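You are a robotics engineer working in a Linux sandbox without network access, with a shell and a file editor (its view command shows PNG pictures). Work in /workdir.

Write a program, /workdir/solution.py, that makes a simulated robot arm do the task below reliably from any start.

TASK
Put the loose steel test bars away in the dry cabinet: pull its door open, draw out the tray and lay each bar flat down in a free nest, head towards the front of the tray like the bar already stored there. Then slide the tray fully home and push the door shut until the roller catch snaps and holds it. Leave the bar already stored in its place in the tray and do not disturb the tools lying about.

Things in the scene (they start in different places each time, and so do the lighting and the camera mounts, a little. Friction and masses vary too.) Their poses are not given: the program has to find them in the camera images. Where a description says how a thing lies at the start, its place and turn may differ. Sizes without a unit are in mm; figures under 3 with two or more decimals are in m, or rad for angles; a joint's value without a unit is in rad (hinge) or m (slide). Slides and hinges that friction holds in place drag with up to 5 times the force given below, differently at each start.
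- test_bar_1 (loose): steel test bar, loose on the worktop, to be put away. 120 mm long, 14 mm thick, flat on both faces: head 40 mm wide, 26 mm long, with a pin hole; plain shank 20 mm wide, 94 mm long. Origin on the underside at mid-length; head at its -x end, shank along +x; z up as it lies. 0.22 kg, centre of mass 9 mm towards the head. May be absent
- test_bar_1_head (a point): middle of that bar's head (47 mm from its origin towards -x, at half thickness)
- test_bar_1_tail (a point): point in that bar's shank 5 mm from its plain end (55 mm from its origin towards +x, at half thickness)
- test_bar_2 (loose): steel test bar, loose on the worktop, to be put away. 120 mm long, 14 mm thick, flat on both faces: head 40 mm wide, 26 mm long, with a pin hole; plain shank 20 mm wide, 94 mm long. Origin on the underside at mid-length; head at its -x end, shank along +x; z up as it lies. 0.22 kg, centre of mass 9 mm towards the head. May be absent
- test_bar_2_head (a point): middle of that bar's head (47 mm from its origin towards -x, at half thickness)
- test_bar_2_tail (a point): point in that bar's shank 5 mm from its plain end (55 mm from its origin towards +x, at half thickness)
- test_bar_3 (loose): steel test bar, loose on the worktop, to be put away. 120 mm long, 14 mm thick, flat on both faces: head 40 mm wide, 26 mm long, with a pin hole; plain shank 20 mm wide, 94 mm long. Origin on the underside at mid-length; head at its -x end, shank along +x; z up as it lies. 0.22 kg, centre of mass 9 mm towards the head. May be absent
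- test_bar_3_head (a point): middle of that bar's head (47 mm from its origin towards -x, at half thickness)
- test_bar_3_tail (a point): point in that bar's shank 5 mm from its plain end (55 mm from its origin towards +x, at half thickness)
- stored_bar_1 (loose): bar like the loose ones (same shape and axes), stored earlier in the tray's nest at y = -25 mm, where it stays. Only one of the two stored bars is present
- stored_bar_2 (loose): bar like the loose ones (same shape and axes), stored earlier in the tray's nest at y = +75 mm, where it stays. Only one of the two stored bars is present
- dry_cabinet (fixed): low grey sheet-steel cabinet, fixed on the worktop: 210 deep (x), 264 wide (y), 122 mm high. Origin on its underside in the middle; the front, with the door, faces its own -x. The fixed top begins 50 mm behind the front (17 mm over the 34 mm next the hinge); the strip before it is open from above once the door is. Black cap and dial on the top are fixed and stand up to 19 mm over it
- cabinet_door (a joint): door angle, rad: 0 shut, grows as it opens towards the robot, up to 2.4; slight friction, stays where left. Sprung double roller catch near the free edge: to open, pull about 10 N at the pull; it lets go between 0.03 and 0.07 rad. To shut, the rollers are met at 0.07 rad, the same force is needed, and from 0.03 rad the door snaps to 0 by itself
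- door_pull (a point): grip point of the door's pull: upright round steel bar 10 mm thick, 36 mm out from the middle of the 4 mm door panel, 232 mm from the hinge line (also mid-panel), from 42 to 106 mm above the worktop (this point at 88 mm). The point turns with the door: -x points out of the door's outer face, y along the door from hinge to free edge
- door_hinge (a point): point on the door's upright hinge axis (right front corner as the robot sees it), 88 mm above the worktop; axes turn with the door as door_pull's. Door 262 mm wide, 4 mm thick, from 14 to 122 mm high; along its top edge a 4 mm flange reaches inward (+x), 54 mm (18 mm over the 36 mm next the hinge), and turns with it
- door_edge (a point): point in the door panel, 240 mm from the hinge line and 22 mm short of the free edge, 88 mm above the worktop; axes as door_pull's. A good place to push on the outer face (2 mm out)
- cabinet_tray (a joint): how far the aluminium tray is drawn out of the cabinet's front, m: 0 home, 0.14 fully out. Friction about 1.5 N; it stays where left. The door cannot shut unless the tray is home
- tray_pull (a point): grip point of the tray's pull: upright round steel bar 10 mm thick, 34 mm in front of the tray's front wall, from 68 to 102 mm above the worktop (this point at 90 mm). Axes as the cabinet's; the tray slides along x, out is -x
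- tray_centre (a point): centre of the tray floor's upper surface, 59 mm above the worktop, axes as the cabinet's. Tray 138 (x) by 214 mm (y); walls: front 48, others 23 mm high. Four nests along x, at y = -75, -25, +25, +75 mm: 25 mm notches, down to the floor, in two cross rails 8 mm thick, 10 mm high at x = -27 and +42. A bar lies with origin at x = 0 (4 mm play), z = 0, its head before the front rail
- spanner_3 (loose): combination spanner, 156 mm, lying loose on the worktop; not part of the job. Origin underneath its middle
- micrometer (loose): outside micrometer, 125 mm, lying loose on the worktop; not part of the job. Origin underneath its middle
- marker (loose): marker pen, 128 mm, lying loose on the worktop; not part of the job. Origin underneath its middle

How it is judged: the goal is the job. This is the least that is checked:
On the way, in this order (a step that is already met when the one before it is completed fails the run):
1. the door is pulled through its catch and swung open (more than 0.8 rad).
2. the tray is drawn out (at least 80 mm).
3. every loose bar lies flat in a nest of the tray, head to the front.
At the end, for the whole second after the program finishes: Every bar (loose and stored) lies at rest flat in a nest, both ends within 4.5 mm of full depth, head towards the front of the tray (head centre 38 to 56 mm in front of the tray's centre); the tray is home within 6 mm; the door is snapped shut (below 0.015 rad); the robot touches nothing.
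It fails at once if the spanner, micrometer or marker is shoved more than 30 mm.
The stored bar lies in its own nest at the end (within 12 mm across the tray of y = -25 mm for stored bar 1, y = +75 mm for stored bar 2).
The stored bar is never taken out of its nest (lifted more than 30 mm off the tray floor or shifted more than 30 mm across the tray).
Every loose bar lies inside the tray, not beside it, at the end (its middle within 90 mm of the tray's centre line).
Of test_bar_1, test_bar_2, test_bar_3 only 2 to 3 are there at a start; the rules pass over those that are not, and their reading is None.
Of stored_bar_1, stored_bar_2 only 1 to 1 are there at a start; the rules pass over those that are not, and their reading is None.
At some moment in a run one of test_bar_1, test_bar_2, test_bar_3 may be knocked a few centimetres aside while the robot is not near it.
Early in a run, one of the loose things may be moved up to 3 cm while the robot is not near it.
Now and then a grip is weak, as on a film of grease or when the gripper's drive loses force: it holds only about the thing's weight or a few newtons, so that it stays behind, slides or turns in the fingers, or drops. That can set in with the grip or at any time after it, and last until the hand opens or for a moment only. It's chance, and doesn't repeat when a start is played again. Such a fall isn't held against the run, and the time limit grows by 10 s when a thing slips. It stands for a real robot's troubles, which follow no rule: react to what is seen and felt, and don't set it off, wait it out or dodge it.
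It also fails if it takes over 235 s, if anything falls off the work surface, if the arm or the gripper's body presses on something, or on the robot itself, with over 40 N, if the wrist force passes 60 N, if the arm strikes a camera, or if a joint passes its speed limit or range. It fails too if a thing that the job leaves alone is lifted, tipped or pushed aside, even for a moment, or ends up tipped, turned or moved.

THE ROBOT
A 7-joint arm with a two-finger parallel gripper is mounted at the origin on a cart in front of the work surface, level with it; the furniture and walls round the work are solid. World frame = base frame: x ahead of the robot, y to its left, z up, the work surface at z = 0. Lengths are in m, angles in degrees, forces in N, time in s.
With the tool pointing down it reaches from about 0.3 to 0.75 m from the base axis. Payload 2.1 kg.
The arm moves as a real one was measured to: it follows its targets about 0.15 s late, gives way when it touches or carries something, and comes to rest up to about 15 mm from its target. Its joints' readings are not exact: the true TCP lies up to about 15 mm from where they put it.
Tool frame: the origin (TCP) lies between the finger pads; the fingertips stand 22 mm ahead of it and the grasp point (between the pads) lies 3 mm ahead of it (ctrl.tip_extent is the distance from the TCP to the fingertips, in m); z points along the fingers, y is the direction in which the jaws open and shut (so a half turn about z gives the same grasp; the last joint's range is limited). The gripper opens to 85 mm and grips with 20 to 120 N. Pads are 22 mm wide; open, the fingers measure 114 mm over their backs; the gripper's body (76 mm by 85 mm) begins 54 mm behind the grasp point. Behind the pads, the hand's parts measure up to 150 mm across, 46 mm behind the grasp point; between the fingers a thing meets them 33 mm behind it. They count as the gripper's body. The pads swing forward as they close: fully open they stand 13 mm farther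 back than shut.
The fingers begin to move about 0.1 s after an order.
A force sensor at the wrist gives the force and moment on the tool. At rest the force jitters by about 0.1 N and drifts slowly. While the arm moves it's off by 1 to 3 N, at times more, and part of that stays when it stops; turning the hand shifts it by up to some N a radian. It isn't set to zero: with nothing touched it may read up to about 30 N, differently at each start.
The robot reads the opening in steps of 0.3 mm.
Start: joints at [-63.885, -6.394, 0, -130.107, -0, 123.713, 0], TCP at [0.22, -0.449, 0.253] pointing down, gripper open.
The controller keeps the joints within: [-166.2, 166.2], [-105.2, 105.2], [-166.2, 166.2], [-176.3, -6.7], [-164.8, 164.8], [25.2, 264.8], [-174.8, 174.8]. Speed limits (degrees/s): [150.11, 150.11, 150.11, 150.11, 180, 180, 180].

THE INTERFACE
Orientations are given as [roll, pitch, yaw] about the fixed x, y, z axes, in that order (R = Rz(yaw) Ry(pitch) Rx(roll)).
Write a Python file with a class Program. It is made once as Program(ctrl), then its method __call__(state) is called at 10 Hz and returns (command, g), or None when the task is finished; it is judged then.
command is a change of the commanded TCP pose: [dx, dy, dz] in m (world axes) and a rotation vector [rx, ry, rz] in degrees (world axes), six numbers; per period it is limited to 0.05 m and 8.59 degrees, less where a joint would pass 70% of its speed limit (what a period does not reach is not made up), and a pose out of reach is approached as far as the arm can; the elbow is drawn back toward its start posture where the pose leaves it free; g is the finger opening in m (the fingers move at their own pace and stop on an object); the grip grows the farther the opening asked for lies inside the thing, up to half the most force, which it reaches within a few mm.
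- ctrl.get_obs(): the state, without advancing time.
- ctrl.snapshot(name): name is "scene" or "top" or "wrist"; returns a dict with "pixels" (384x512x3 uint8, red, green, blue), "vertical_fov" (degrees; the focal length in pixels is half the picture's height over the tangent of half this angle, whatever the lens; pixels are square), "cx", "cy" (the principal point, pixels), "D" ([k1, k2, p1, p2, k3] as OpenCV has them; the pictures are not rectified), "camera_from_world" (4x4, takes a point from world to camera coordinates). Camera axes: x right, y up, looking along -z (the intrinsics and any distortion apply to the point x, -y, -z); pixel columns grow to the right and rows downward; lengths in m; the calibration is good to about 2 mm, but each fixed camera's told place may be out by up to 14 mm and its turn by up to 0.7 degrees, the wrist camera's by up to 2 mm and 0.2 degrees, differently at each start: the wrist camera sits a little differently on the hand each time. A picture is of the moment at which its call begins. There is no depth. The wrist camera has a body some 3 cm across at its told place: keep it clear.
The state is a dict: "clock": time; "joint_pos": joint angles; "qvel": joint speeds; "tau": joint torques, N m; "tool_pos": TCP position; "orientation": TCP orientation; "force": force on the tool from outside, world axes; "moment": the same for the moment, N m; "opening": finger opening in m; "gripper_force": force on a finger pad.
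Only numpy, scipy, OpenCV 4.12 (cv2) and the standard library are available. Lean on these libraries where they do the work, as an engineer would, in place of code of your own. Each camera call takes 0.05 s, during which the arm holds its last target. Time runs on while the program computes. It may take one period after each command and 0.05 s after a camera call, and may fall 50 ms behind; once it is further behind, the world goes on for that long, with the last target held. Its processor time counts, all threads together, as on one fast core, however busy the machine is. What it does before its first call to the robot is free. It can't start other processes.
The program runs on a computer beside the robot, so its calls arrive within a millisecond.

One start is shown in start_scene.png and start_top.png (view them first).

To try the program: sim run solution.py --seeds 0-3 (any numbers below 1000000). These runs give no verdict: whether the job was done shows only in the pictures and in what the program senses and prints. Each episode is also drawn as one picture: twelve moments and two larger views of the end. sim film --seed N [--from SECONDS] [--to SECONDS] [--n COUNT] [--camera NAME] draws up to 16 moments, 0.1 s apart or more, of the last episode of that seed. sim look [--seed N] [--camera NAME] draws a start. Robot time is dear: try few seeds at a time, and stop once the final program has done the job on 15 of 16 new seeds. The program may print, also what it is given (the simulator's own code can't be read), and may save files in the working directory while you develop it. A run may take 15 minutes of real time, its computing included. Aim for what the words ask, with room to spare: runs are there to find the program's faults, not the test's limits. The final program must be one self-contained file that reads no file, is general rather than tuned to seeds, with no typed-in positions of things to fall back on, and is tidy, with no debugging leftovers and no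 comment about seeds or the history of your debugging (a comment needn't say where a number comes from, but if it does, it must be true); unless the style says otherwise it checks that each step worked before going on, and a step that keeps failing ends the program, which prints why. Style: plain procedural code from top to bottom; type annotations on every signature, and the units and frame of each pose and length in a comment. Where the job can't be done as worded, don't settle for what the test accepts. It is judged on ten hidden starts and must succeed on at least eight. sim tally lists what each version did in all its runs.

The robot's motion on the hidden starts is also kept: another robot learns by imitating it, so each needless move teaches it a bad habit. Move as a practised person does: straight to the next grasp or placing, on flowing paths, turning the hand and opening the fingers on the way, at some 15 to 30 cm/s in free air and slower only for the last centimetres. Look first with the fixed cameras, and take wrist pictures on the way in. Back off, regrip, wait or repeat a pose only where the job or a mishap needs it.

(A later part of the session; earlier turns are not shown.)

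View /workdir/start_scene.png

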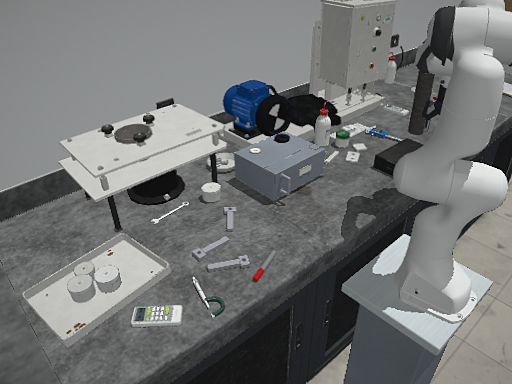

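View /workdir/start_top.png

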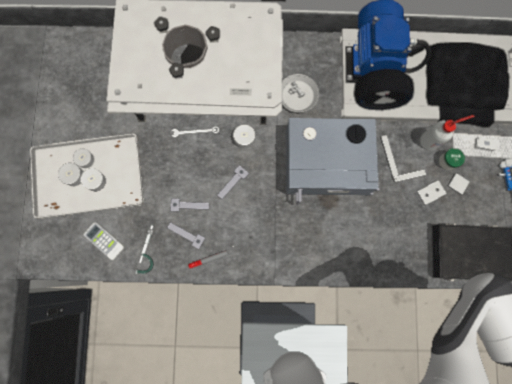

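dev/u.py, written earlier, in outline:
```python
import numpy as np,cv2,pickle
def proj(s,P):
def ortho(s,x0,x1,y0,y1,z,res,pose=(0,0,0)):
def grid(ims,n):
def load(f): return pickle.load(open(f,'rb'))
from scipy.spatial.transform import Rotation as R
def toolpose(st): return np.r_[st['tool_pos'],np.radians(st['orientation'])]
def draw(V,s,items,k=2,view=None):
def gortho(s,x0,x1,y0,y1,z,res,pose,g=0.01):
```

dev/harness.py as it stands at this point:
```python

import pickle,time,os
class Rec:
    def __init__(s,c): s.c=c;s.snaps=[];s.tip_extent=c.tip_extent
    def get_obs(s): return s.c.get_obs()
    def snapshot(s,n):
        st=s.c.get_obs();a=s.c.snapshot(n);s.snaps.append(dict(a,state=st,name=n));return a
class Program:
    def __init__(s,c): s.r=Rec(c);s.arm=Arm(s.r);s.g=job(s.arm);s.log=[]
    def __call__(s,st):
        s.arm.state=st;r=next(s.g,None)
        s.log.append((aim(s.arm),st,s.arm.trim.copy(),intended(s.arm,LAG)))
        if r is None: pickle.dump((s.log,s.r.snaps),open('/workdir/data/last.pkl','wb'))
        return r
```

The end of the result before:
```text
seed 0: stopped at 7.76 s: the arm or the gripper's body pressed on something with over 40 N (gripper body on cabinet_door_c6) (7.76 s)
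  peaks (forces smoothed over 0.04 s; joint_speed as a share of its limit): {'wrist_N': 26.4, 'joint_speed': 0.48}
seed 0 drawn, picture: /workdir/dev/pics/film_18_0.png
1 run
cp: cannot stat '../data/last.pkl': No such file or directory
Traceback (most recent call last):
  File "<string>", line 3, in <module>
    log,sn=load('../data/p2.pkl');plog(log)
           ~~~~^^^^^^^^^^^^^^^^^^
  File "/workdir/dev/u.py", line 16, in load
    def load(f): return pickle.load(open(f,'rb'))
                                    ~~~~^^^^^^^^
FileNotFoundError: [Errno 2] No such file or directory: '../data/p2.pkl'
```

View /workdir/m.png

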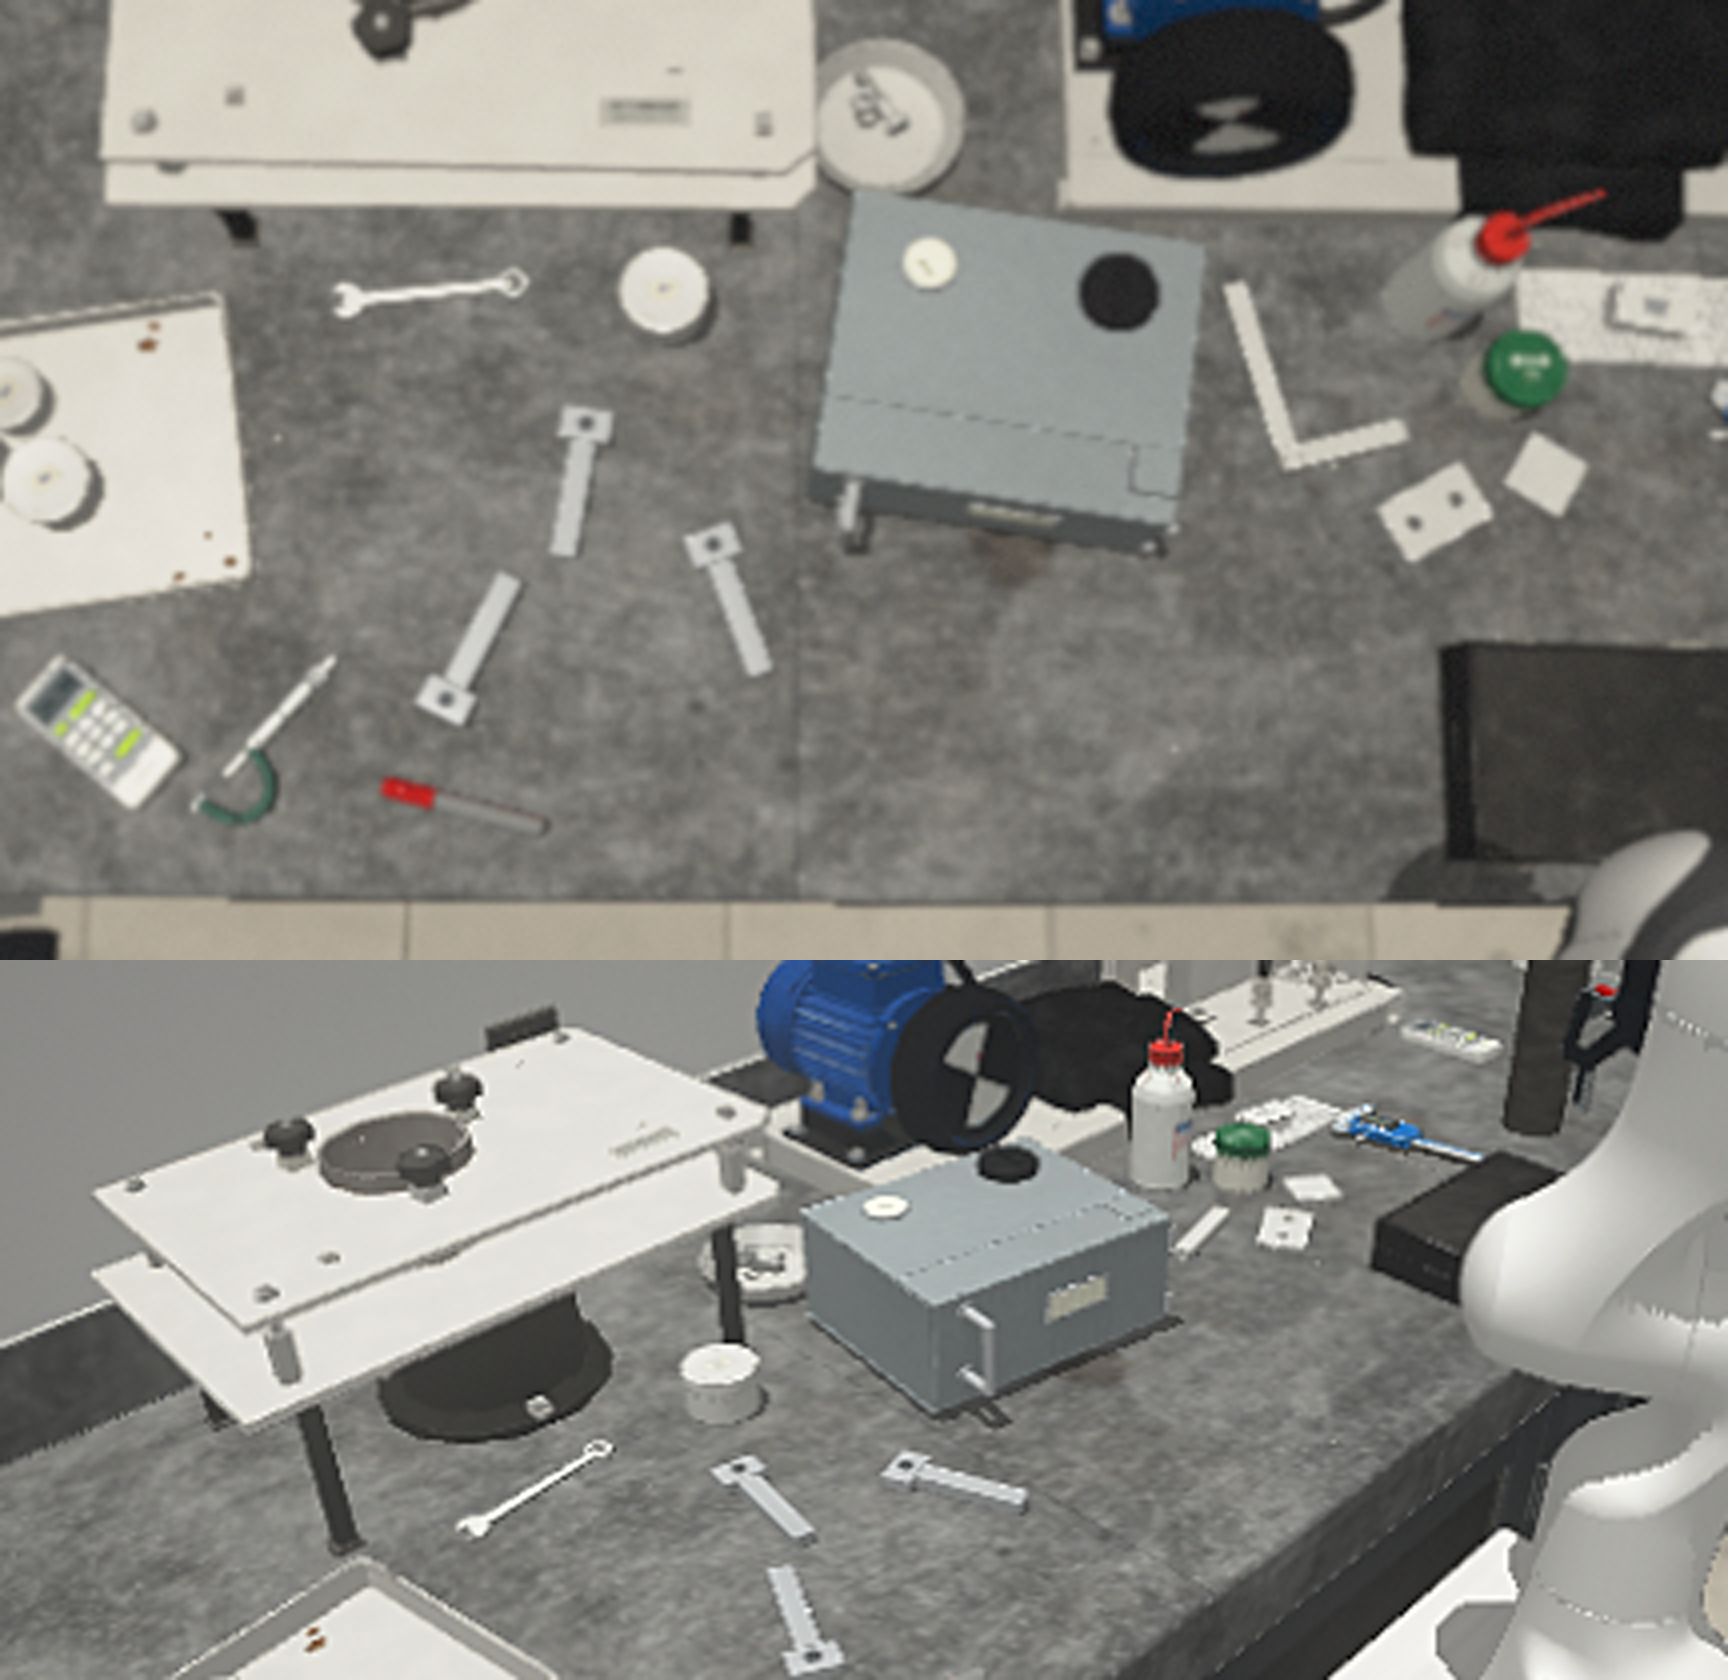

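```bash
cd /workdir; sim film --seed 0 --from 3.5 --to 7.7 --n 12 --camera wrist;  sim film --seed 0 --from 3.5 --to 7.7 --n 6 --camera scene
```

View /workdir/dev/pics/film_18_0.png

```text
picture: /workdir/pics/part_0_0.png
picture: /workdir/pics/part_1_0.png
```

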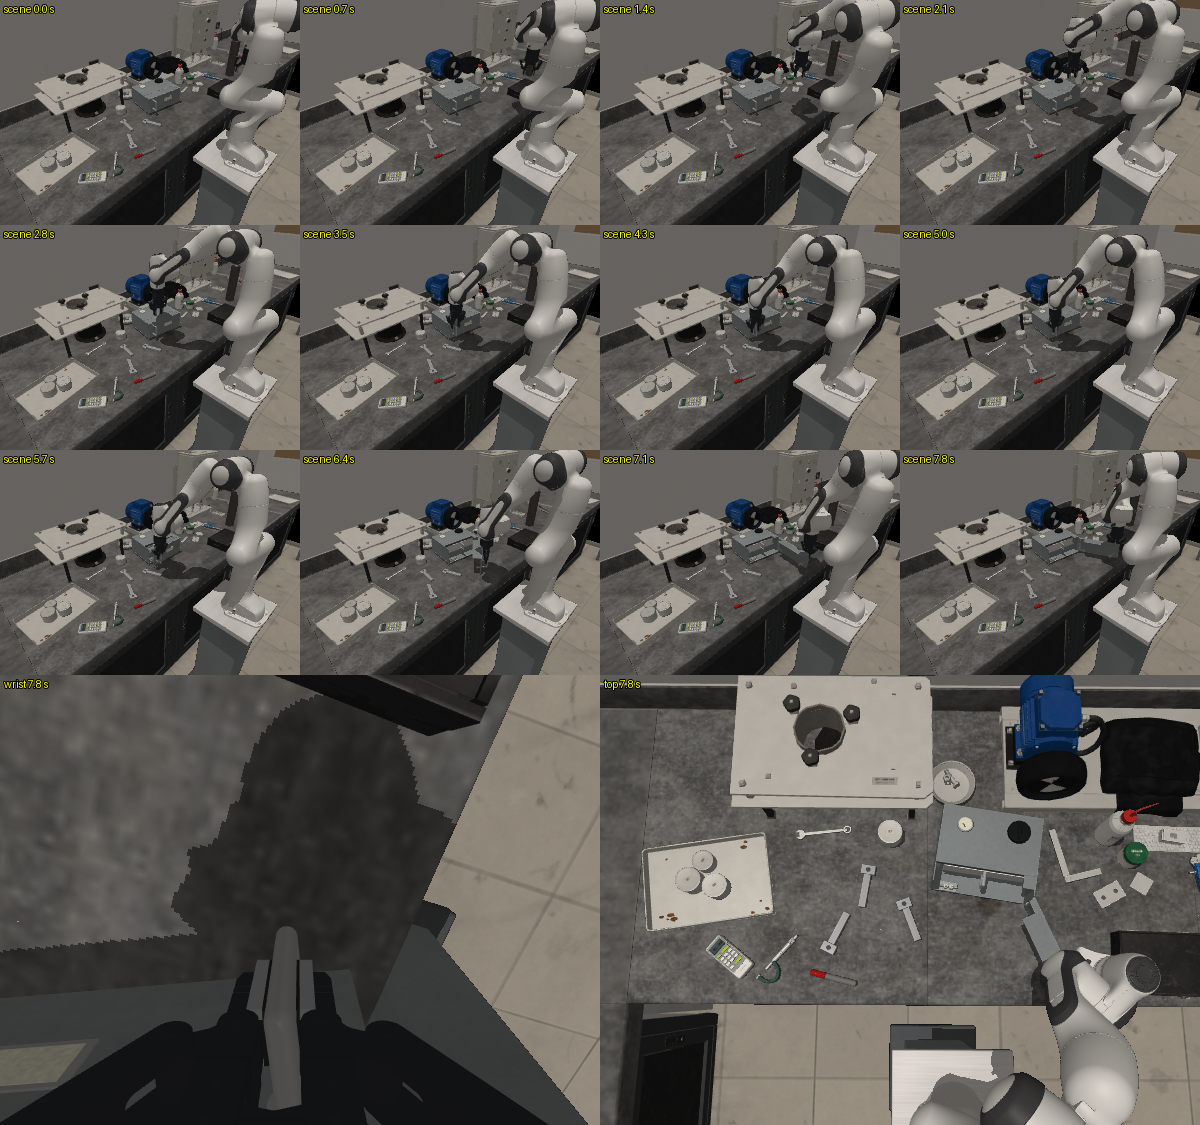

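```bash
cd /workdir/dev; cat > harness.py <<'E'

import pickle,time,os
class Rec:
    def __init__(s,c): s.c=c;s.tip_extent=c.tip_extent;s.f=open('/workdir/data/last.pkl','wb',buffering=0)
    def get_obs(s): return s.c.get_obs()
    def snapshot(s,n):
        st=s.c.get_obs();a=s.c.snapshot(n);pickle.dump(('s',dict(a,state=st,name=n)),s.f);return a
class Program:
    def __init__(s,c): s.r=Rec(c);s.arm=Arm(s.r);s.g=job(s.arm)
    def __call__(s,st):
        s.arm.state=st;r=next(s.g,None)
        pickle.dump(('l',(aim(s.arm),st,s.arm.trim.copy(),intended(s.arm,LAG))),s.r.f)
        return r
E
cat >> u.py <<'E'
def stream(fn,keys='ls'):
    f=open(fn,'rb');d={k:[] for k in 'lsfp'}
    while True:
        try:k,v=pickle.load(f)
        except Exception:break
        d[k].append(v)
    return [d[k] for k in keys]
E
sed -i 's/\.094/.106/g; s/.102,.125/.102,.135/' st1.py
cat vis.py mot.py st1.py harness.py > run1.py; cd ..; sim run dev/run1.py --seeds 0; cp data/last.pkl data/p2.pkl; cd dev; python3 -c "
from u import *
log,sn=stream('../data/p2.pkl');plog(log,1.5)
cv2.imwrite('../m.png',grid([a['pixels'][...,::-1] for a in sn],5))"
```

View /workdir/m.png

```text
seed 0: ran (13.25 s)
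  peaks (forces smoothed over 0.04 s; joint_speed as a share of its limit): {'wrist_N': 26.78, 'joint_speed': 0.55}
seed 0 drawn, picture: /workdir/pics/film_19_0.png
1 run
 1.55  475.5 -158.1  254.5  -22 |e   -7.6    4.9    2.0   -0.3   -0.9    0.3 |t    4.5   -3.7    0.3 |F   -0.9    1.8    0.2 |g 40.0 0 q7 0
 1.65  493.8 -137.3  254.6  -19 |e   -2.4    6.3    1.4    0.0   -0.9    0.8 |t    5.8   -5.0   -0.1 |F   -2.0   -0.3    0.6 |g 40.0 0 q7 0
 1.75  512.1 -116.5  254.7  -16 |e   -2.1    1.3    1.1    0.5   -1.0    0.3 |t    6.4   -5.4   -0.4 |F   -2.3   -0.3   -0.5 |g 40.0 0 q7 0
 1.90  529.9  -95.8  254.5  -13 |e    1.1    0.4   -0.0    1.1   -1.1   -0.1 |t    6.2   -5.3   -0.4 |F   -0.3    0.6    0.1 |g 40.0 0 q7 1
 2.00  543.6  -76.7  251.3  -10 |e    6.6    3.6   -1.5    1.2   -1.2    0.7 |t    5.5   -4.9    0.0 |F   -2.2   -1.4   -0.2 |g 40.0 0 q7 1
 2.10  552.6  -59.3  244.8   -9 |e    5.6   -0.5   -1.6    1.1   -1.4    0.4 |t    4.4   -4.1    0.5 |F   -2.2   -1.4    0.9 |g 40.0 0 q7 1
 2.25  556.8  -43.6  234.8   -8 |e    5.5    0.7   -1.2    0.8   -1.4    0.0 |t    3.3   -3.4    0.7 |F   -0.4    1.0    1.1 |g 40.0 0 q7 2
 2.35  556.4  -29.6  221.5   -8 |e    7.6    4.5   -3.1    0.6   -0.8    0.7 |t    1.9   -3.1    0.9 |F   -1.4   -0.8    0.1 |g 40.0 0 q7 3
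 2.45  554.5  -16.2  207.1   -8 |e    4.5    0.9   -2.9    0.5   -0.2    0.5 |t    0.7   -2.6    1.3 |F   -1.5   -0.4    0.3 |g 40.0 0 q7 4
 2.60  552.7   -2.8  192.8   -8 |e    1.4    1.1   -1.5    0.3    1.5    0.7 |t    0.3   -2.6    1.4 |F   -2.2   -0.4   -0.8 |g 40.0 0 q7 6
 2.70  551.1    8.5  178.4   -8 |e    0.1    4.1   -3.4    0.2    2.4    0.7 |t    0.2   -2.9    1.5 |F   -1.6   -0.4   -0.2 |g 40.0 0 q7 7
 2.80  550.0   16.6  163.9   -8 |e   -0.9    1.7   -0.6    0.0    2.9    0.6 |t    0.4   -3.1    1.3 |F   -0.8   -1.1   -0.4 |g 40.0 0 q7 8
 2.95  549.3   21.5  149.8   -8 |e   -2.4    2.0   -0.5   -0.2    2.5    0.5 |t    1.1   -3.4    1.1 |F   -1.7    0.6   -0.3 |g 40.0 0 q7 11
 3.05  549.0   23.3  137.2   -8 |e   -2.7    3.7   -3.8   -0.3    1.9    0.3 |t    1.8   -4.0    1.1 |F   -1.8   -0.9    1.0 |g 40.0 0 q7 12
 3.15  549.0   23.3  126.2   -8 |e   -2.4    0.2   -1.1   -0.4    1.1    0.1 |t    2.6   -3.9    1.1 |F   -1.6   -0.2    0.0 |g 40.0 0 q7 13
 3.30  549.0   23.3  116.8   -8 |e   -2.8   -1.7   -0.4   -0.3    0.2   -0.2 |t    3.4   -3.4    1.2 |F   -2.2   -0.6   -1.1 |g 40.0 0 q7 15
 3.40  549.0   23.3  109.9   -8 |e   -1.7   -2.2   -3.2   -0.3   -0.2   -0.3 |t    3.9   -2.7    1.6 |F   -2.4   -0.8    0.4 |g 40.0 0 q7 15
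 3.50  549.0   23.3  105.1   -8 |e   -0.6   -3.0   -0.7   -0.2   -0.4   -0.3 |t    4.1   -1.8    1.6 |F   -1.5   -0.3   -0.4 |g 40.0 0 q7 15
 3.65  549.0   23.3  102.1   -8 |e    0.3   -2.1    0.1   -0.0   -0.5   -0.2 |t    4.0   -1.2    1.6 |F   -2.2   -0.6   -0.8 |g 40.0 0 q7 15
 3.75  549.0   23.3  101.0   -8 |e    0.5   -1.2   -1.6    0.0   -0.5   -0.2 |t    3.8   -0.8    2.0 |F   -1.9   -0.4   -0.5 |g 40.0 0 q7 15
 3.85  549.0   23.3  101.0   -8 |e    0.4   -0.6   -0.3   -0.0   -0.4   -0.1 |t    3.7   -0.6    2.1 |F   -1.7   -0.7    0.0 |g 40.0 0 q7 15
 3.95  549.0   23.3  101.0   -8 |e    0.1   -0.3    0.2   -0.1   -0.4   -0.0 |t    3.7   -0.5    2.0 |F   -2.0   -0.3   -0.3 |g 40.0 0 q7 15
 4.05  549.0   23.3  101.0   -8 |e   -0.1   -0.4    0.4   -0.3   -0.3    0.0 |t    3.7   -0.5    2.0 |F   -1.9   -0.4    0.1 |g 40.0 0 q7 15
 4.20  549.0   23.3  101.0   -8 |e   -0.2   -0.8   -0.1   -0.4   -0.3    0.0 |t    3.7   -0.5    2.0 |F   -1.8   -0.4    0.2 |g 40.0 0 q7 15
 4.30  549.0   23.3  101.0   -8 |e   -0.3   -1.1   -0.3   -0.5   -0.3    0.1 |t    3.7   -0.5    2.0 |F   -1.7   -0.5   -0.1 |g 26.8 0 q7 15
 4.40  549.0   23.3  101.0   -8 |e   -0.1    0.8   -0.3   -0.4   -0.4   -0.0 |t    3.7   -0.5    2.0 |F   -0.7    3.0   -2.3 |g 11.9 1 q7 15
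 4.50  549.0   23.3  101.0   -8 |e    0.2    1.8   -0.2   -0.6   -0.5    0.2 |t    3.7   -0.5    2.0 |F   -5.5    2.6    5.1 |g 8.8 64 q7 15
 4.60  548.2   23.3  101.0   -8 |e    0.2    1.8   -0.2   -0.7   -0.5    0.2 |t    3.7   -0.5    2.0 |F   -5.5    2.2    5.3 |g 8.8 64 q7 15
 4.75  546.0   23.1  101.0   -7 |e    0.2    1.8   -0.2   -0.7   -0.5    0.1 |t    3.7   -0.5    2.0 |F   -5.2    1.9    5.3 |g 8.8 64 q7 15
 4.85  542.4   22.9  101.0   -6 |e    0.5    1.8   -0.2   -0.7   -0.5   -0.0 |t    3.7   -0.5    2.0 |F   -5.0    1.9    4.9 |g 8.8 64 q7 15
 4.95  537.5   22.5  101.0   -5 |e    1.9    1.9   -0.1   -0.8   -0.5   -0.4 |t    3.7   -0.5    2.0 |F   -4.8    2.0    4.8 |g 8.8 64 q7 15
 5.05  529.5   21.7  101.0   -3 |e    4.5    2.1   -0.2   -0.8   -0.5   -1.0 |t    3.7   -0.5    2.0 |F   -1.8    1.9    3.4 |g 8.8 64 q7 15
 5.15  517.9   19.8  101.0   -0 |e    8.5    2.4   -0.2   -0.9   -0.6   -1.7 |t    3.7   -0.5    2.0 |F    1.2    2.0    2.5 |g 8.8 64 q7 15
 5.25  503.0   16.5  101.0    4 |e   14.5    3.1   -0.2   -0.6   -1.0   -2.5 |t    3.7   -0.5    2.0 |F    7.4    2.2    1.4 |g 8.8 65 q7 14
 5.35  484.9   11.4  101.0    8 |e   22.8    4.6   -0.3   -0.3   -1.8   -3.4 |t    3.7   -0.5    2.0 |F   10.1    4.7    4.2 |g 8.8 70 q7 12
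 5.45  464.9    4.2  101.0   14 |e   23.5    7.2   -0.4   -0.2   -1.4   -4.1 |t    3.7   -0.5    2.0 |F   -8.5    7.7   18.3 |g 8.8 70 q7 9
 5.55  445.7   -4.8  101.0   19 |e   15.6    9.7   -0.5   -0.4   -0.4   -3.5 |t    3.7   -0.5    2.0 |F   -2.2    8.6    8.2 |g 8.8 65 q7 4
 5.65  427.3  -15.4  101.0   24 |e   12.0   12.1   -0.6   -0.5    0.0   -3.0 |t    3.7   -0.5    2.0 |F   -3.7   10.6    7.3 |g 8.8 65 q7 -2
 5.75  410.0  -27.7  101.0   29 |e   10.1   14.4   -0.7   -0.4    0.3   -2.9 |t    3.7   -0.5    2.0 |F   -4.5   12.4    8.1 |g 8.8 65 q7 -9
 5.85  393.8  -41.6  101.0   34 |e    7.8   16.4   -0.8   -0.3    0.5   -2.6 |t    3.7   -0.5    2.0 |F   -6.7   15.1    7.9 |g 8.8 65 q7 -16
 5.95  379.0  -56.8  101.0   40 |e    5.1   17.8   -0.9   -0.1    0.8   -2.4 |t    3.7   -0.5    2.0 |F   -7.9   17.5   10.0 |g 8.8 66 q7 -23
 6.05  365.7  -73.3  101.0   45 |e    2.0   18.6   -0.9    0.2    1.1   -2.0 |t    3.7   -0.5    2.0 |F  -11.7   18.7   10.2 |g 8.8 67 q7 -31
 6.15  353.9  -91.0  101.0   50 |e   -1.3   18.6   -1.0    0.5    1.3   -1.6 |t    3.7   -0.5    2.0 |F  -14.4   19.0   10.8 |g 8.8 68 q7 -39
 6.25  343.7 -109.7  101.0   55 |e   -4.3   18.4   -1.1    0.9    1.3   -1.3 |t    3.7   -0.5    2.0 |F  -16.4   17.3   10.7 |g 8.8 71 q7 -47
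 6.35  335.4 -129.2  101.0   61 |e   -6.7   18.1   -1.0    1.4    1.0   -1.1 |t    3.7   -0.5    2.0 |F  -17.5   16.1   11.1 |g 8.8 77 q7 -56
 6.45  328.8 -149.4  101.0   66 |e   -8.9   17.4   -1.0    1.7    0.6   -1.1 |t    3.7   -0.5    2.0 |F  -18.2   15.4    9.7 |g 8.8 82 q7 -64
 6.55  324.1 -170.1  101.0   71 |e  -11.1   16.2   -1.0    1.8    0.3   -1.0 |t    3.7   -0.5    2.0 |F  -20.5   11.8    8.9 |g 8.8 84 q7 -72
 6.65  321.3 -191.2  101.0   76 |e  -12.8   15.0   -1.0    1.8   -0.1   -0.9 |t    3.7   -0.5    2.0 |F  -18.9   10.8    8.9 |g 8.8 85 q7 -81
 6.75  320.4 -212.4  101.0   81 |e  -14.4   14.2   -0.9    1.5   -0.4   -0.9 |t    3.7   -0.5    2.0 |F  -13.7    6.5   -0.7 |g 8.8 82 q7 -89
 6.85  321.4 -233.7  101.0   87 |e  -15.4   14.1   -0.8    0.9   -0.8   -1.0 |t    3.7   -0.5    2.0 |F  -12.3    5.2    0.4 |g 8.8 77 q7 -97
 6.95  324.4 -254.7  101.0   92 |e  -16.3   14.5   -0.8    0.6   -1.0   -1.1 |t    3.7   -0.5    2.0 |F  -16.3    4.6    1.2 |g 8.8 75 q7 -105
 7.05  329.3 -275.4  101.0   97 |e  -17.4   13.5   -0.7    0.4   -0.9   -1.1 |t    3.7   -0.5    2.0 |F  -14.6    2.4   -1.3 |g 8.8 74 q7 -114
 7.15  336.0 -295.5  101.0  102 |e  -18.2   11.5   -0.7    0.3   -0.5   -0.8 |t    3.7   -0.5    2.0 |F  -14.6    3.0    0.4 |g 8.8 74 q7 -122
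 7.25  342.7 -312.1  101.0  107 |e  -18.7    9.6   -0.6    0.1   -0.2   -0.7 |t    3.7   -0.5    2.0 |F  -16.1    1.4   -2.2 |g 8.8 74 q7 -130
 7.35  348.0 -324.0  101.0  110 |e  -18.9    7.7   -0.5   -0.1    0.2   -0.5 |t    3.7   -0.5    2.0 |F  -14.2   -0.5    0.5 |g 8.8 75 q7 -138
 7.45  351.7 -331.1  101.0  112 |e  -18.7    6.2   -0.4   -0.1    0.4   -0.3 |t    3.7   -0.5    2.0 |F  -14.6    0.4    0.7 |g 8.8 76 q7 -146
 7.55  353.1 -333.8  101.0  113 |e  -17.6    4.4   -0.3    0.2    0.6    0.0 |t    3.7   -0.5    2.0 |F  -12.6   -1.6    2.3 |g 8.8 78 q7 -152
 7.65  353.1 -333.8  101.0  113 |e  -16.2    2.7   -0.3    0.4    0.6    0.5 |t    3.7   -0.5    2.0 |F  -14.3   -3.3    4.3 |g 8.8 79 q7 -156
 7.75  353.1 -333.8  101.0  113 |e  -15.2    1.4   -0.2    0.6    0.6    1.0 |t    3.7   -0.5    2.0 |F  -14.2   -3.2    5.9 |g 8.8 80 q7 -158
 7.85  353.1 -333.8  101.0  113 |e  -14.7    0.7   -0.2    0.7    0.6    1.3 |t    3.7   -0.5    2.0 |F  -13.9   -3.8    6.0 |g 8.8 79 q7 -159
 8.00  353.1 -333.8  101.0  113 |e  -14.6    0.5   -0.2    0.6    0.5    1.5 |t    3.7   -0.5    2.0 |F  -14.6   -3.6    7.2 |g 8.8 77 q7 -160
 8.10  353.1 -333.8  101.0  113 |e  -10.0    0.6    0.7    0.2    0.6    1.1 |t    3.7   -0.5    2.0 |F   -1.4   -4.3    0.4 |g 22.0 0 q7 -159
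 8.20  353.1 -333.8  103.8  113 |e   -2.0    2.1    2.0   -0.1    0.8    0.9 |t    4.3   -1.2    1.4 |F   -5.1   -4.5   -0.7 |g 35.6 3 q7 -159
 8.30  353.1 -333.8  111.4  113 |e   -2.8    1.2    0.7    0.0    0.7    0.7 |t    5.1   -1.5    1.2 |F   -1.1   -4.3   -0.3 |g 35.9 0 q7 -159
 8.40  353.1 -333.8  123.6  113 |e   -1.9    0.3   -0.2   -0.1    0.8    0.5 |t    5.7   -1.6    1.3 |F   -1.4   -4.0   -0.2 |g 35.9 0 q7 -159
 8.50  353.1 -333.8  140.5  113 |e   -0.5   -1.3   -3.5   -0.2    0.9    0.3 |t    5.8   -1.3    1.7 |F   -2.8   -3.2   -1.5 |g 35.9 0 q7 -158
 8.60  355.2 -331.7  158.1  112 |e    0.8   -3.5   -9.3   -0.3    0.8   -0.1 |t    5.6   -0.2    2.3 |F   -5.0   -4.9   -5.0 |g 35.9 2 q7 -158
 8.70  360.9 -325.9  171.9  109 |e    1.5   -5.5  -14.4   -0.3    0.3   -0.4 |t    5.1    1.3    2.8 |F   -6.9   -6.7   -6.4 |g 35.9 3 q7 -158
 8.80  370.3 -316.4  181.7  104 |e    1.0   -7.5  -16.1   -0.1   -0.2   -0.6 |t    4.2    3.0    3.3 |F   -6.8   -6.9   -6.2 |g 35.9 3 q7 -157
 8.95  383.3 -303.2  187.6   98 |e   10.4   -5.0   -5.4   -1.3    0.2    0.3 |t    0.8    4.3    4.4 |F   -2.0   -5.4    0.8 |g 35.9 0 q7 -153
 9.05  398.6 -287.7  191.0   90 |e   12.9    1.7    3.2   -1.5    0.1   -0.2 |t   -1.5    5.3    4.8 |F   -2.5   -5.1    1.1 |g 35.9 0 q7 -148
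 9.15  414.0 -272.2  194.4   83 |e    9.0    3.6    2.1   -1.3   -0.2    0.4 |t   -2.6    5.9    5.1 |F   -1.4   -4.8    0.8 |g 35.9 0 q7 -142
 9.30  429.3 -256.6  197.8   75 |e    3.1    6.0   -0.5   -0.8   -0.3    2.7 |t   -2.4    5.2    5.5 |F   -1.5   -3.3   -0.7 |g 35.9 0 q7 -129
 9.40  444.7 -241.1  201.2   68 |e    4.9   11.2   -0.4   -0.5   -0.3    0.8 |t   -1.8    4.0    6.1 |F   -3.6   -4.3    0.5 |g 35.9 0 q7 -122
 9.50  460.1 -225.5  204.6   60 |e    1.7    9.6    0.8   -0.4   -0.2    1.5 |t   -0.7    2.7    6.2 |F   -3.3   -3.9   -0.2 |g 35.9 0 q7 -113
 9.65  475.4 -210.0  208.0   52 |e    0.2    8.9    4.7   -0.5   -0.1    3.1 |t    0.5    1.3    5.1 |F   -0.4   -3.0    0.6 |g 35.9 0 q7 -99
 9.75  490.8 -194.4  211.4   45 |e    2.9   10.9    6.1   -0.5   -0.1    0.9 |t    1.6    0.0    3.7 |F   -3.0   -4.1   -0.2 |g 35.9 0 q7 -92
 9.85  506.2 -178.9  214.8   37 |e    0.9    6.5    5.3   -0.4   -0.1    1.5 |t    2.5   -0.8    2.4 |F   -3.4   -3.6    0.5 |g 35.9 0 q7 -83
10.00  521.6 -163.3  218.2   30 |e    1.7    4.7    2.9   -0.3   -0.2    3.1 |t    2.9   -1.2    1.7 |F   -1.7   -0.1   -0.6 |g 35.9 0 q7 -70
10.10  536.9 -147.8  221.6   22 |e    5.9    7.1    1.6   -0.0   -0.2    0.9 |t    2.9   -1.6    1.6 |F   -2.1   -2.8   -0.6 |g 35.9 0 q7 -63
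10.20  552.3 -132.2  225.0   15 |e    4.2    3.5    0.2    0.1   -0.2    1.5 |t    2.7   -1.6    1.8 |F   -3.5   -1.7   -1.3 |g 35.9 0 q7 -54
10.35  567.6 -116.7  228.3    7 |e    3.5    3.0   -0.0    0.2   -0.2    3.0 |t    2.4   -1.7    2.0 |F   -1.8   -1.8   -0.6 |g 35.9 0 q7 -41
10.45  580.6 -103.6  228.9    1 |e    6.5    6.2    0.4    0.3   -0.1    0.8 |t    2.1   -1.9    2.2 |F   -3.2   -1.1   -1.0 |g 35.9 0 q7 -34
10.55  590.0  -94.1  225.1   -4 |e    3.8    3.2    0.6    0.3   -0.1    1.4 |t    2.0   -1.9    2.2 |F   -2.0   -2.2    0.6 |g 35.9 0 q7 -25
10.70  595.7  -88.3  217.0   -7 |e    2.0    3.2    1.7    0.2   -0.1    2.7 |t    2.0   -2.2    1.7 |F   -0.3   -0.4    2.0 |g 35.9 0 q7 -13
10.80  597.7  -86.2  204.6   -8 |e    4.5    5.7    0.7    0.2    0.1    0.9 |t    1.6   -2.9    1.0 |F   -2.9   -1.8    0.9 |g 35.9 0 q7 -8
10.90  597.7  -86.2  189.7   -8 |e    1.6    2.6   -0.3    0.2    0.5    1.0 |t    1.4   -3.4    0.7 |F   -0.9   -1.1    0.6 |g 35.9 0 q7 -4
11.05  597.7  -86.2  177.0   -8 |e   -3.1    1.4   -1.0    0.2    2.0    0.5 |t    2.4   -3.8    0.8 |F   -0.5    0.2   -0.1 |g 35.9 0 q7 -0
11.15  597.7  -86.2  167.8   -8 |e   -3.5    0.3   -4.4    0.1    2.6   -0.2 |t    3.4   -3.9    1.2 |F   -2.7   -0.3   -0.3 |g 35.9 0 q7 1
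11.25  597.7  -86.2  162.1   -8 |e   -1.3   -1.7   -1.5    0.1    2.5   -0.6 |t    3.8   -3.4    1.2 |F   -1.7   -0.3    0.6 |g 35.9 0 q7 1
11.40  597.7  -86.2  160.0   -8 |e    1.5   -2.6   -2.3    0.1    1.9   -0.7 |t    3.4   -2.6    1.6 |F   -1.8   -1.1   -1.3 |g 35.9 0 q7 1
11.50  597.7  -86.2  160.0   -8 |e    2.9   -1.9   -4.4    0.1    1.3   -0.7 |t    2.5   -2.1    2.5 |F   -1.8   -0.7   -1.4 |g 35.9 0 q7 1
11.60  597.7  -86.2  160.0   -8 |e    4.0   -1.1   -2.7    0.0    0.7   -0.5 |t    1.3   -1.7    3.2 |F   -2.3   -0.5    0.1 |g 35.9 0 q7 1
11.70  597.7  -86.2  160.0   -8 |e    4.9   -0.4   -3.0   -0.0    0.3   -0.4 |t   -0.2   -1.6    4.1 |F   -2.0   -0.8   -0.0 |g 35.9 0 q7 1
11.80  597.7  -86.2  160.0   -8 |e    5.2   -0.1   -3.3   -0.1   -0.0   -0.4 |t   -0.2   -1.6    4.1 |F   -1.7   -0.5   -0.1 |g 35.9 0 q7 1
```

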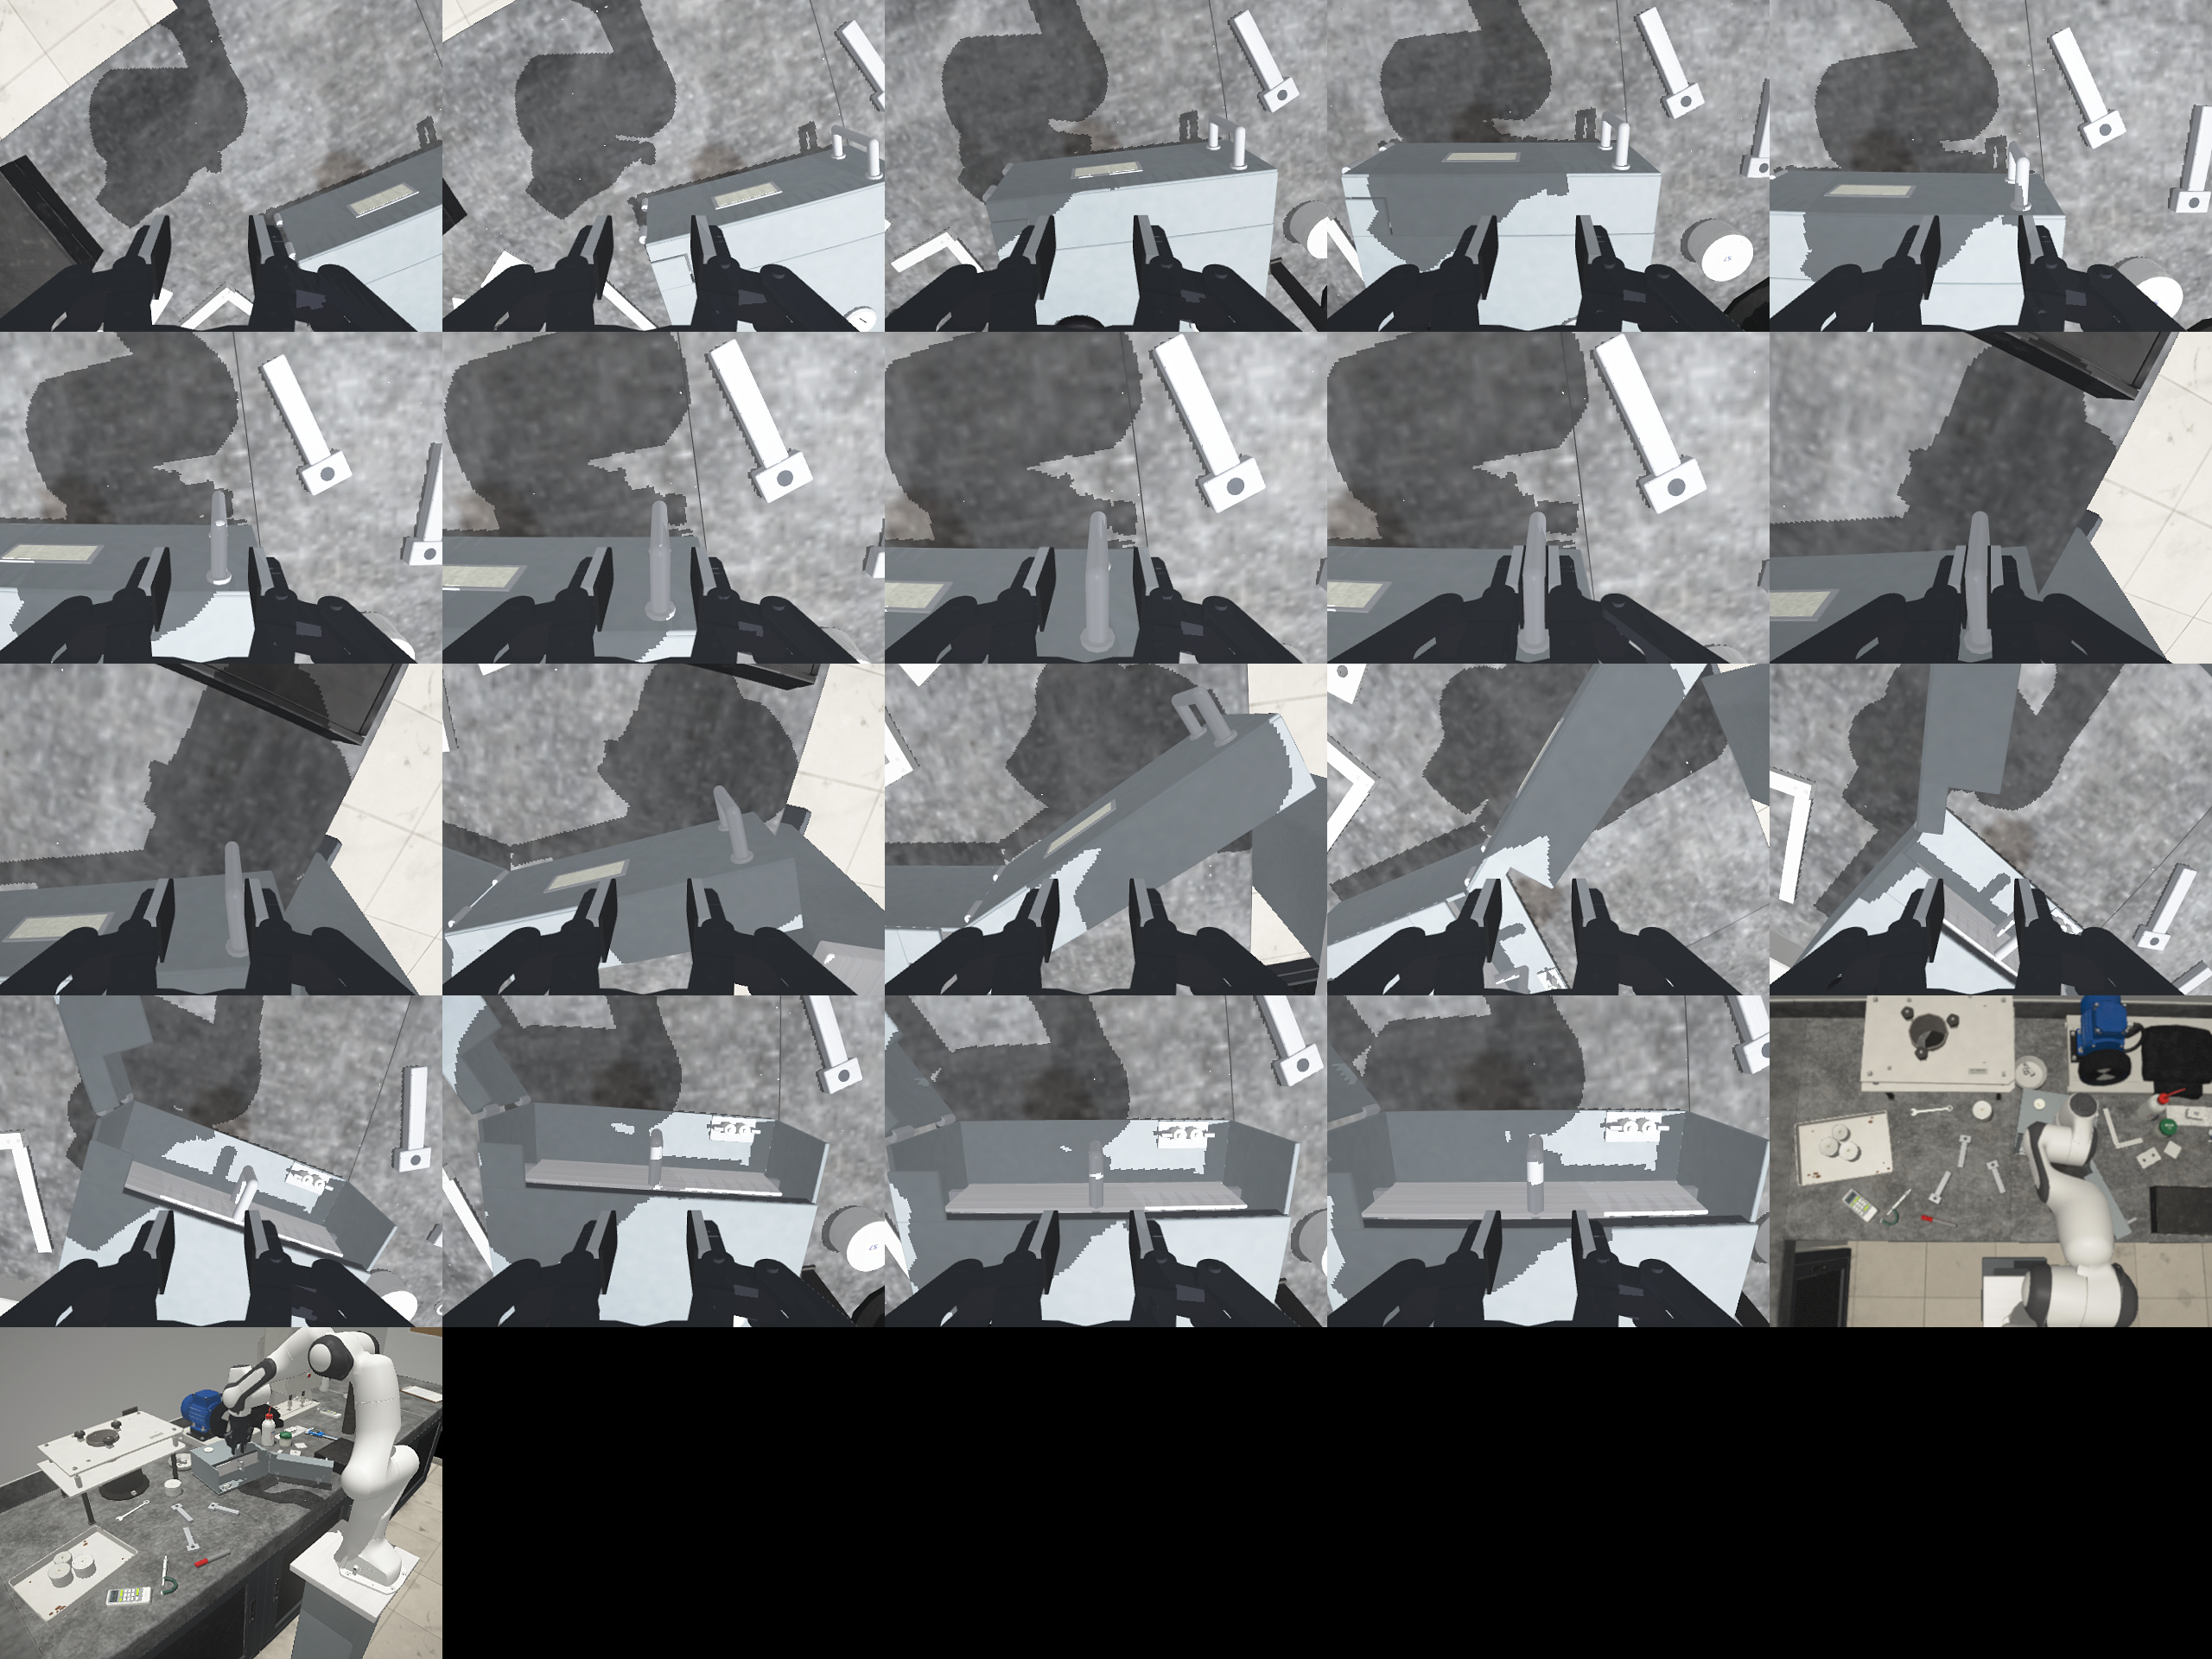

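```bash
cd /workdir/dev; cat > t3.py <<'E'
from u import *
def jac(q):
    a=[0,0,0,.0825,-.0825,0,.088];d=[.333,0,.316,0,.384,0,0];al=np.array([0,-1,1,1,-1,1,1])*np.pi/2
    T=np.eye(4);Z=[];O=[]
    for i in range(7):
        c,s,ca,sa=np.cos(q[i]),np.sin(q[i]),np.cos(al[i]),np.sin(al[i])
        T=T@np.array([[c,-s,0,a[i]],[s*ca,c*ca,-sa,-sa*d[i]],[s*sa,c*sa,ca,ca*d[i]],[0,0,0,1]]);Z.append(T[:3,2]);O.append(T[:3,3])
    p=T[:3,3]+.2584*T[:3,2];Z=np.array(Z);return np.vstack([np.cross(Z,p-np.array(O)).T,Z.T])
log,sn=load('../data/p1.pkl')
q=np.array([l[0] for l in log]);t=np.array([l[1]['clock'] for l in log]);q[:,3]=np.radians(q[:,3])
tt=np.r_[t[1:],t[-1]+.1]
snapped=np.r_[np.diff(t)>.12,False]
# command k issued at t[k] (+0.05 if a snapshot was taken), ramp ends at t[k+1]
T=np.ravel(np.c_[tt-.1,tt-1e-6]);Q=np.stack([np.vstack([q[:1],q[:-1]]),q],1).reshape(-1,4)
jp=np.radians([l[1]['joint_pos'] for l in log]);qv=np.radians([l[1]['qvel'] for l in log])
for lag in(.1,.12,.14,.16):
  sg=np.zeros(7);A=[];b=[];ts=[]
  for k in range(1,len(log)):
    sg=np.clip(sg+(jp[k]-jp[k-1])/0.0006,-1,1)
    st=log[k][1];c=np.mean([[np.interp(t[k]-lag+d,T,x) for x in Q.T] for d in(-.07,0,.07)],0)
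    e=np.r_[c[:3]-st['tool_pos'],(R.from_euler('xyz',[np.pi,0,c[3]])*R.from_euler('xyz',st['orientation'],degrees=True).inv()).as_rotvec()]
    J=jac(jp[k]);W=np.array([1,1,1,.2,.2,.2 if t[k]<8.4 else 0])[:,None]
    A.append(W*np.hstack([J*sg,J*qv[k],J[:,[1,3,5]]]));b.append(W[:,0]*e);ts.append(t[k])
  A=np.array(A);b=np.array(b);x=np.linalg.lstsq(A.reshape(-1,17),b.ravel(),rcond=None)[0]
  print(lag,np.degrees(x[:7]),x[7:14],np.degrees(x[14:]),(b-A@x).std(0)*1e3,b.std(0)*1e3)
E
python3 t3.py
```

```text
0.1 [ 0.0374  0.0552  0.0138 -0.0022  0.3212  0.4598  1.1508] [ 0.0347  0.1039  0.0475  0.093   0.1073  0.1734 -0.0539] [-0.6575 -0.3101 -0.0905] [2.1309 1.5491 1.3486 1.3987 2.2966 0.6547] [3.7641 3.934  3.2041 1.7867 3.49   1.8733]
0.12 [0.0378 0.0574 0.0173 0.0013 0.3206 0.4716 1.1421] [ 0.015   0.0849  0.0274  0.0736  0.0866  0.1534 -0.07  ] [-0.6589 -0.3076 -0.0995] [2.102  1.4853 1.2732 1.3817 2.2745 0.6419] [3.2067 2.956  2.6681 1.785  3.4874 1.6337]
0.14 [0.0378 0.0594 0.0199 0.0049 0.319  0.4839 1.1336] [-0.0048  0.0662  0.0075  0.0543  0.0671  0.1336 -0.0856] [-0.6612 -0.3071 -0.1076] [2.0799 1.4416 1.2156 1.3668 2.2538 0.6344] [2.876  2.4426 2.2098 1.7839 3.4845 1.5663]
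0.16 [0.0375 0.0609 0.0217 0.008  0.3165 0.4966 1.1252] [-0.0245  0.0475 -0.012   0.0351  0.0486  0.1138 -0.1008] [-0.6646 -0.3083 -0.1151] [2.0654 1.4183 1.177  1.3538 2.2343 0.6316] [2.8504 2.6721 1.8578 1.7834 3.4814 1.6907]
```

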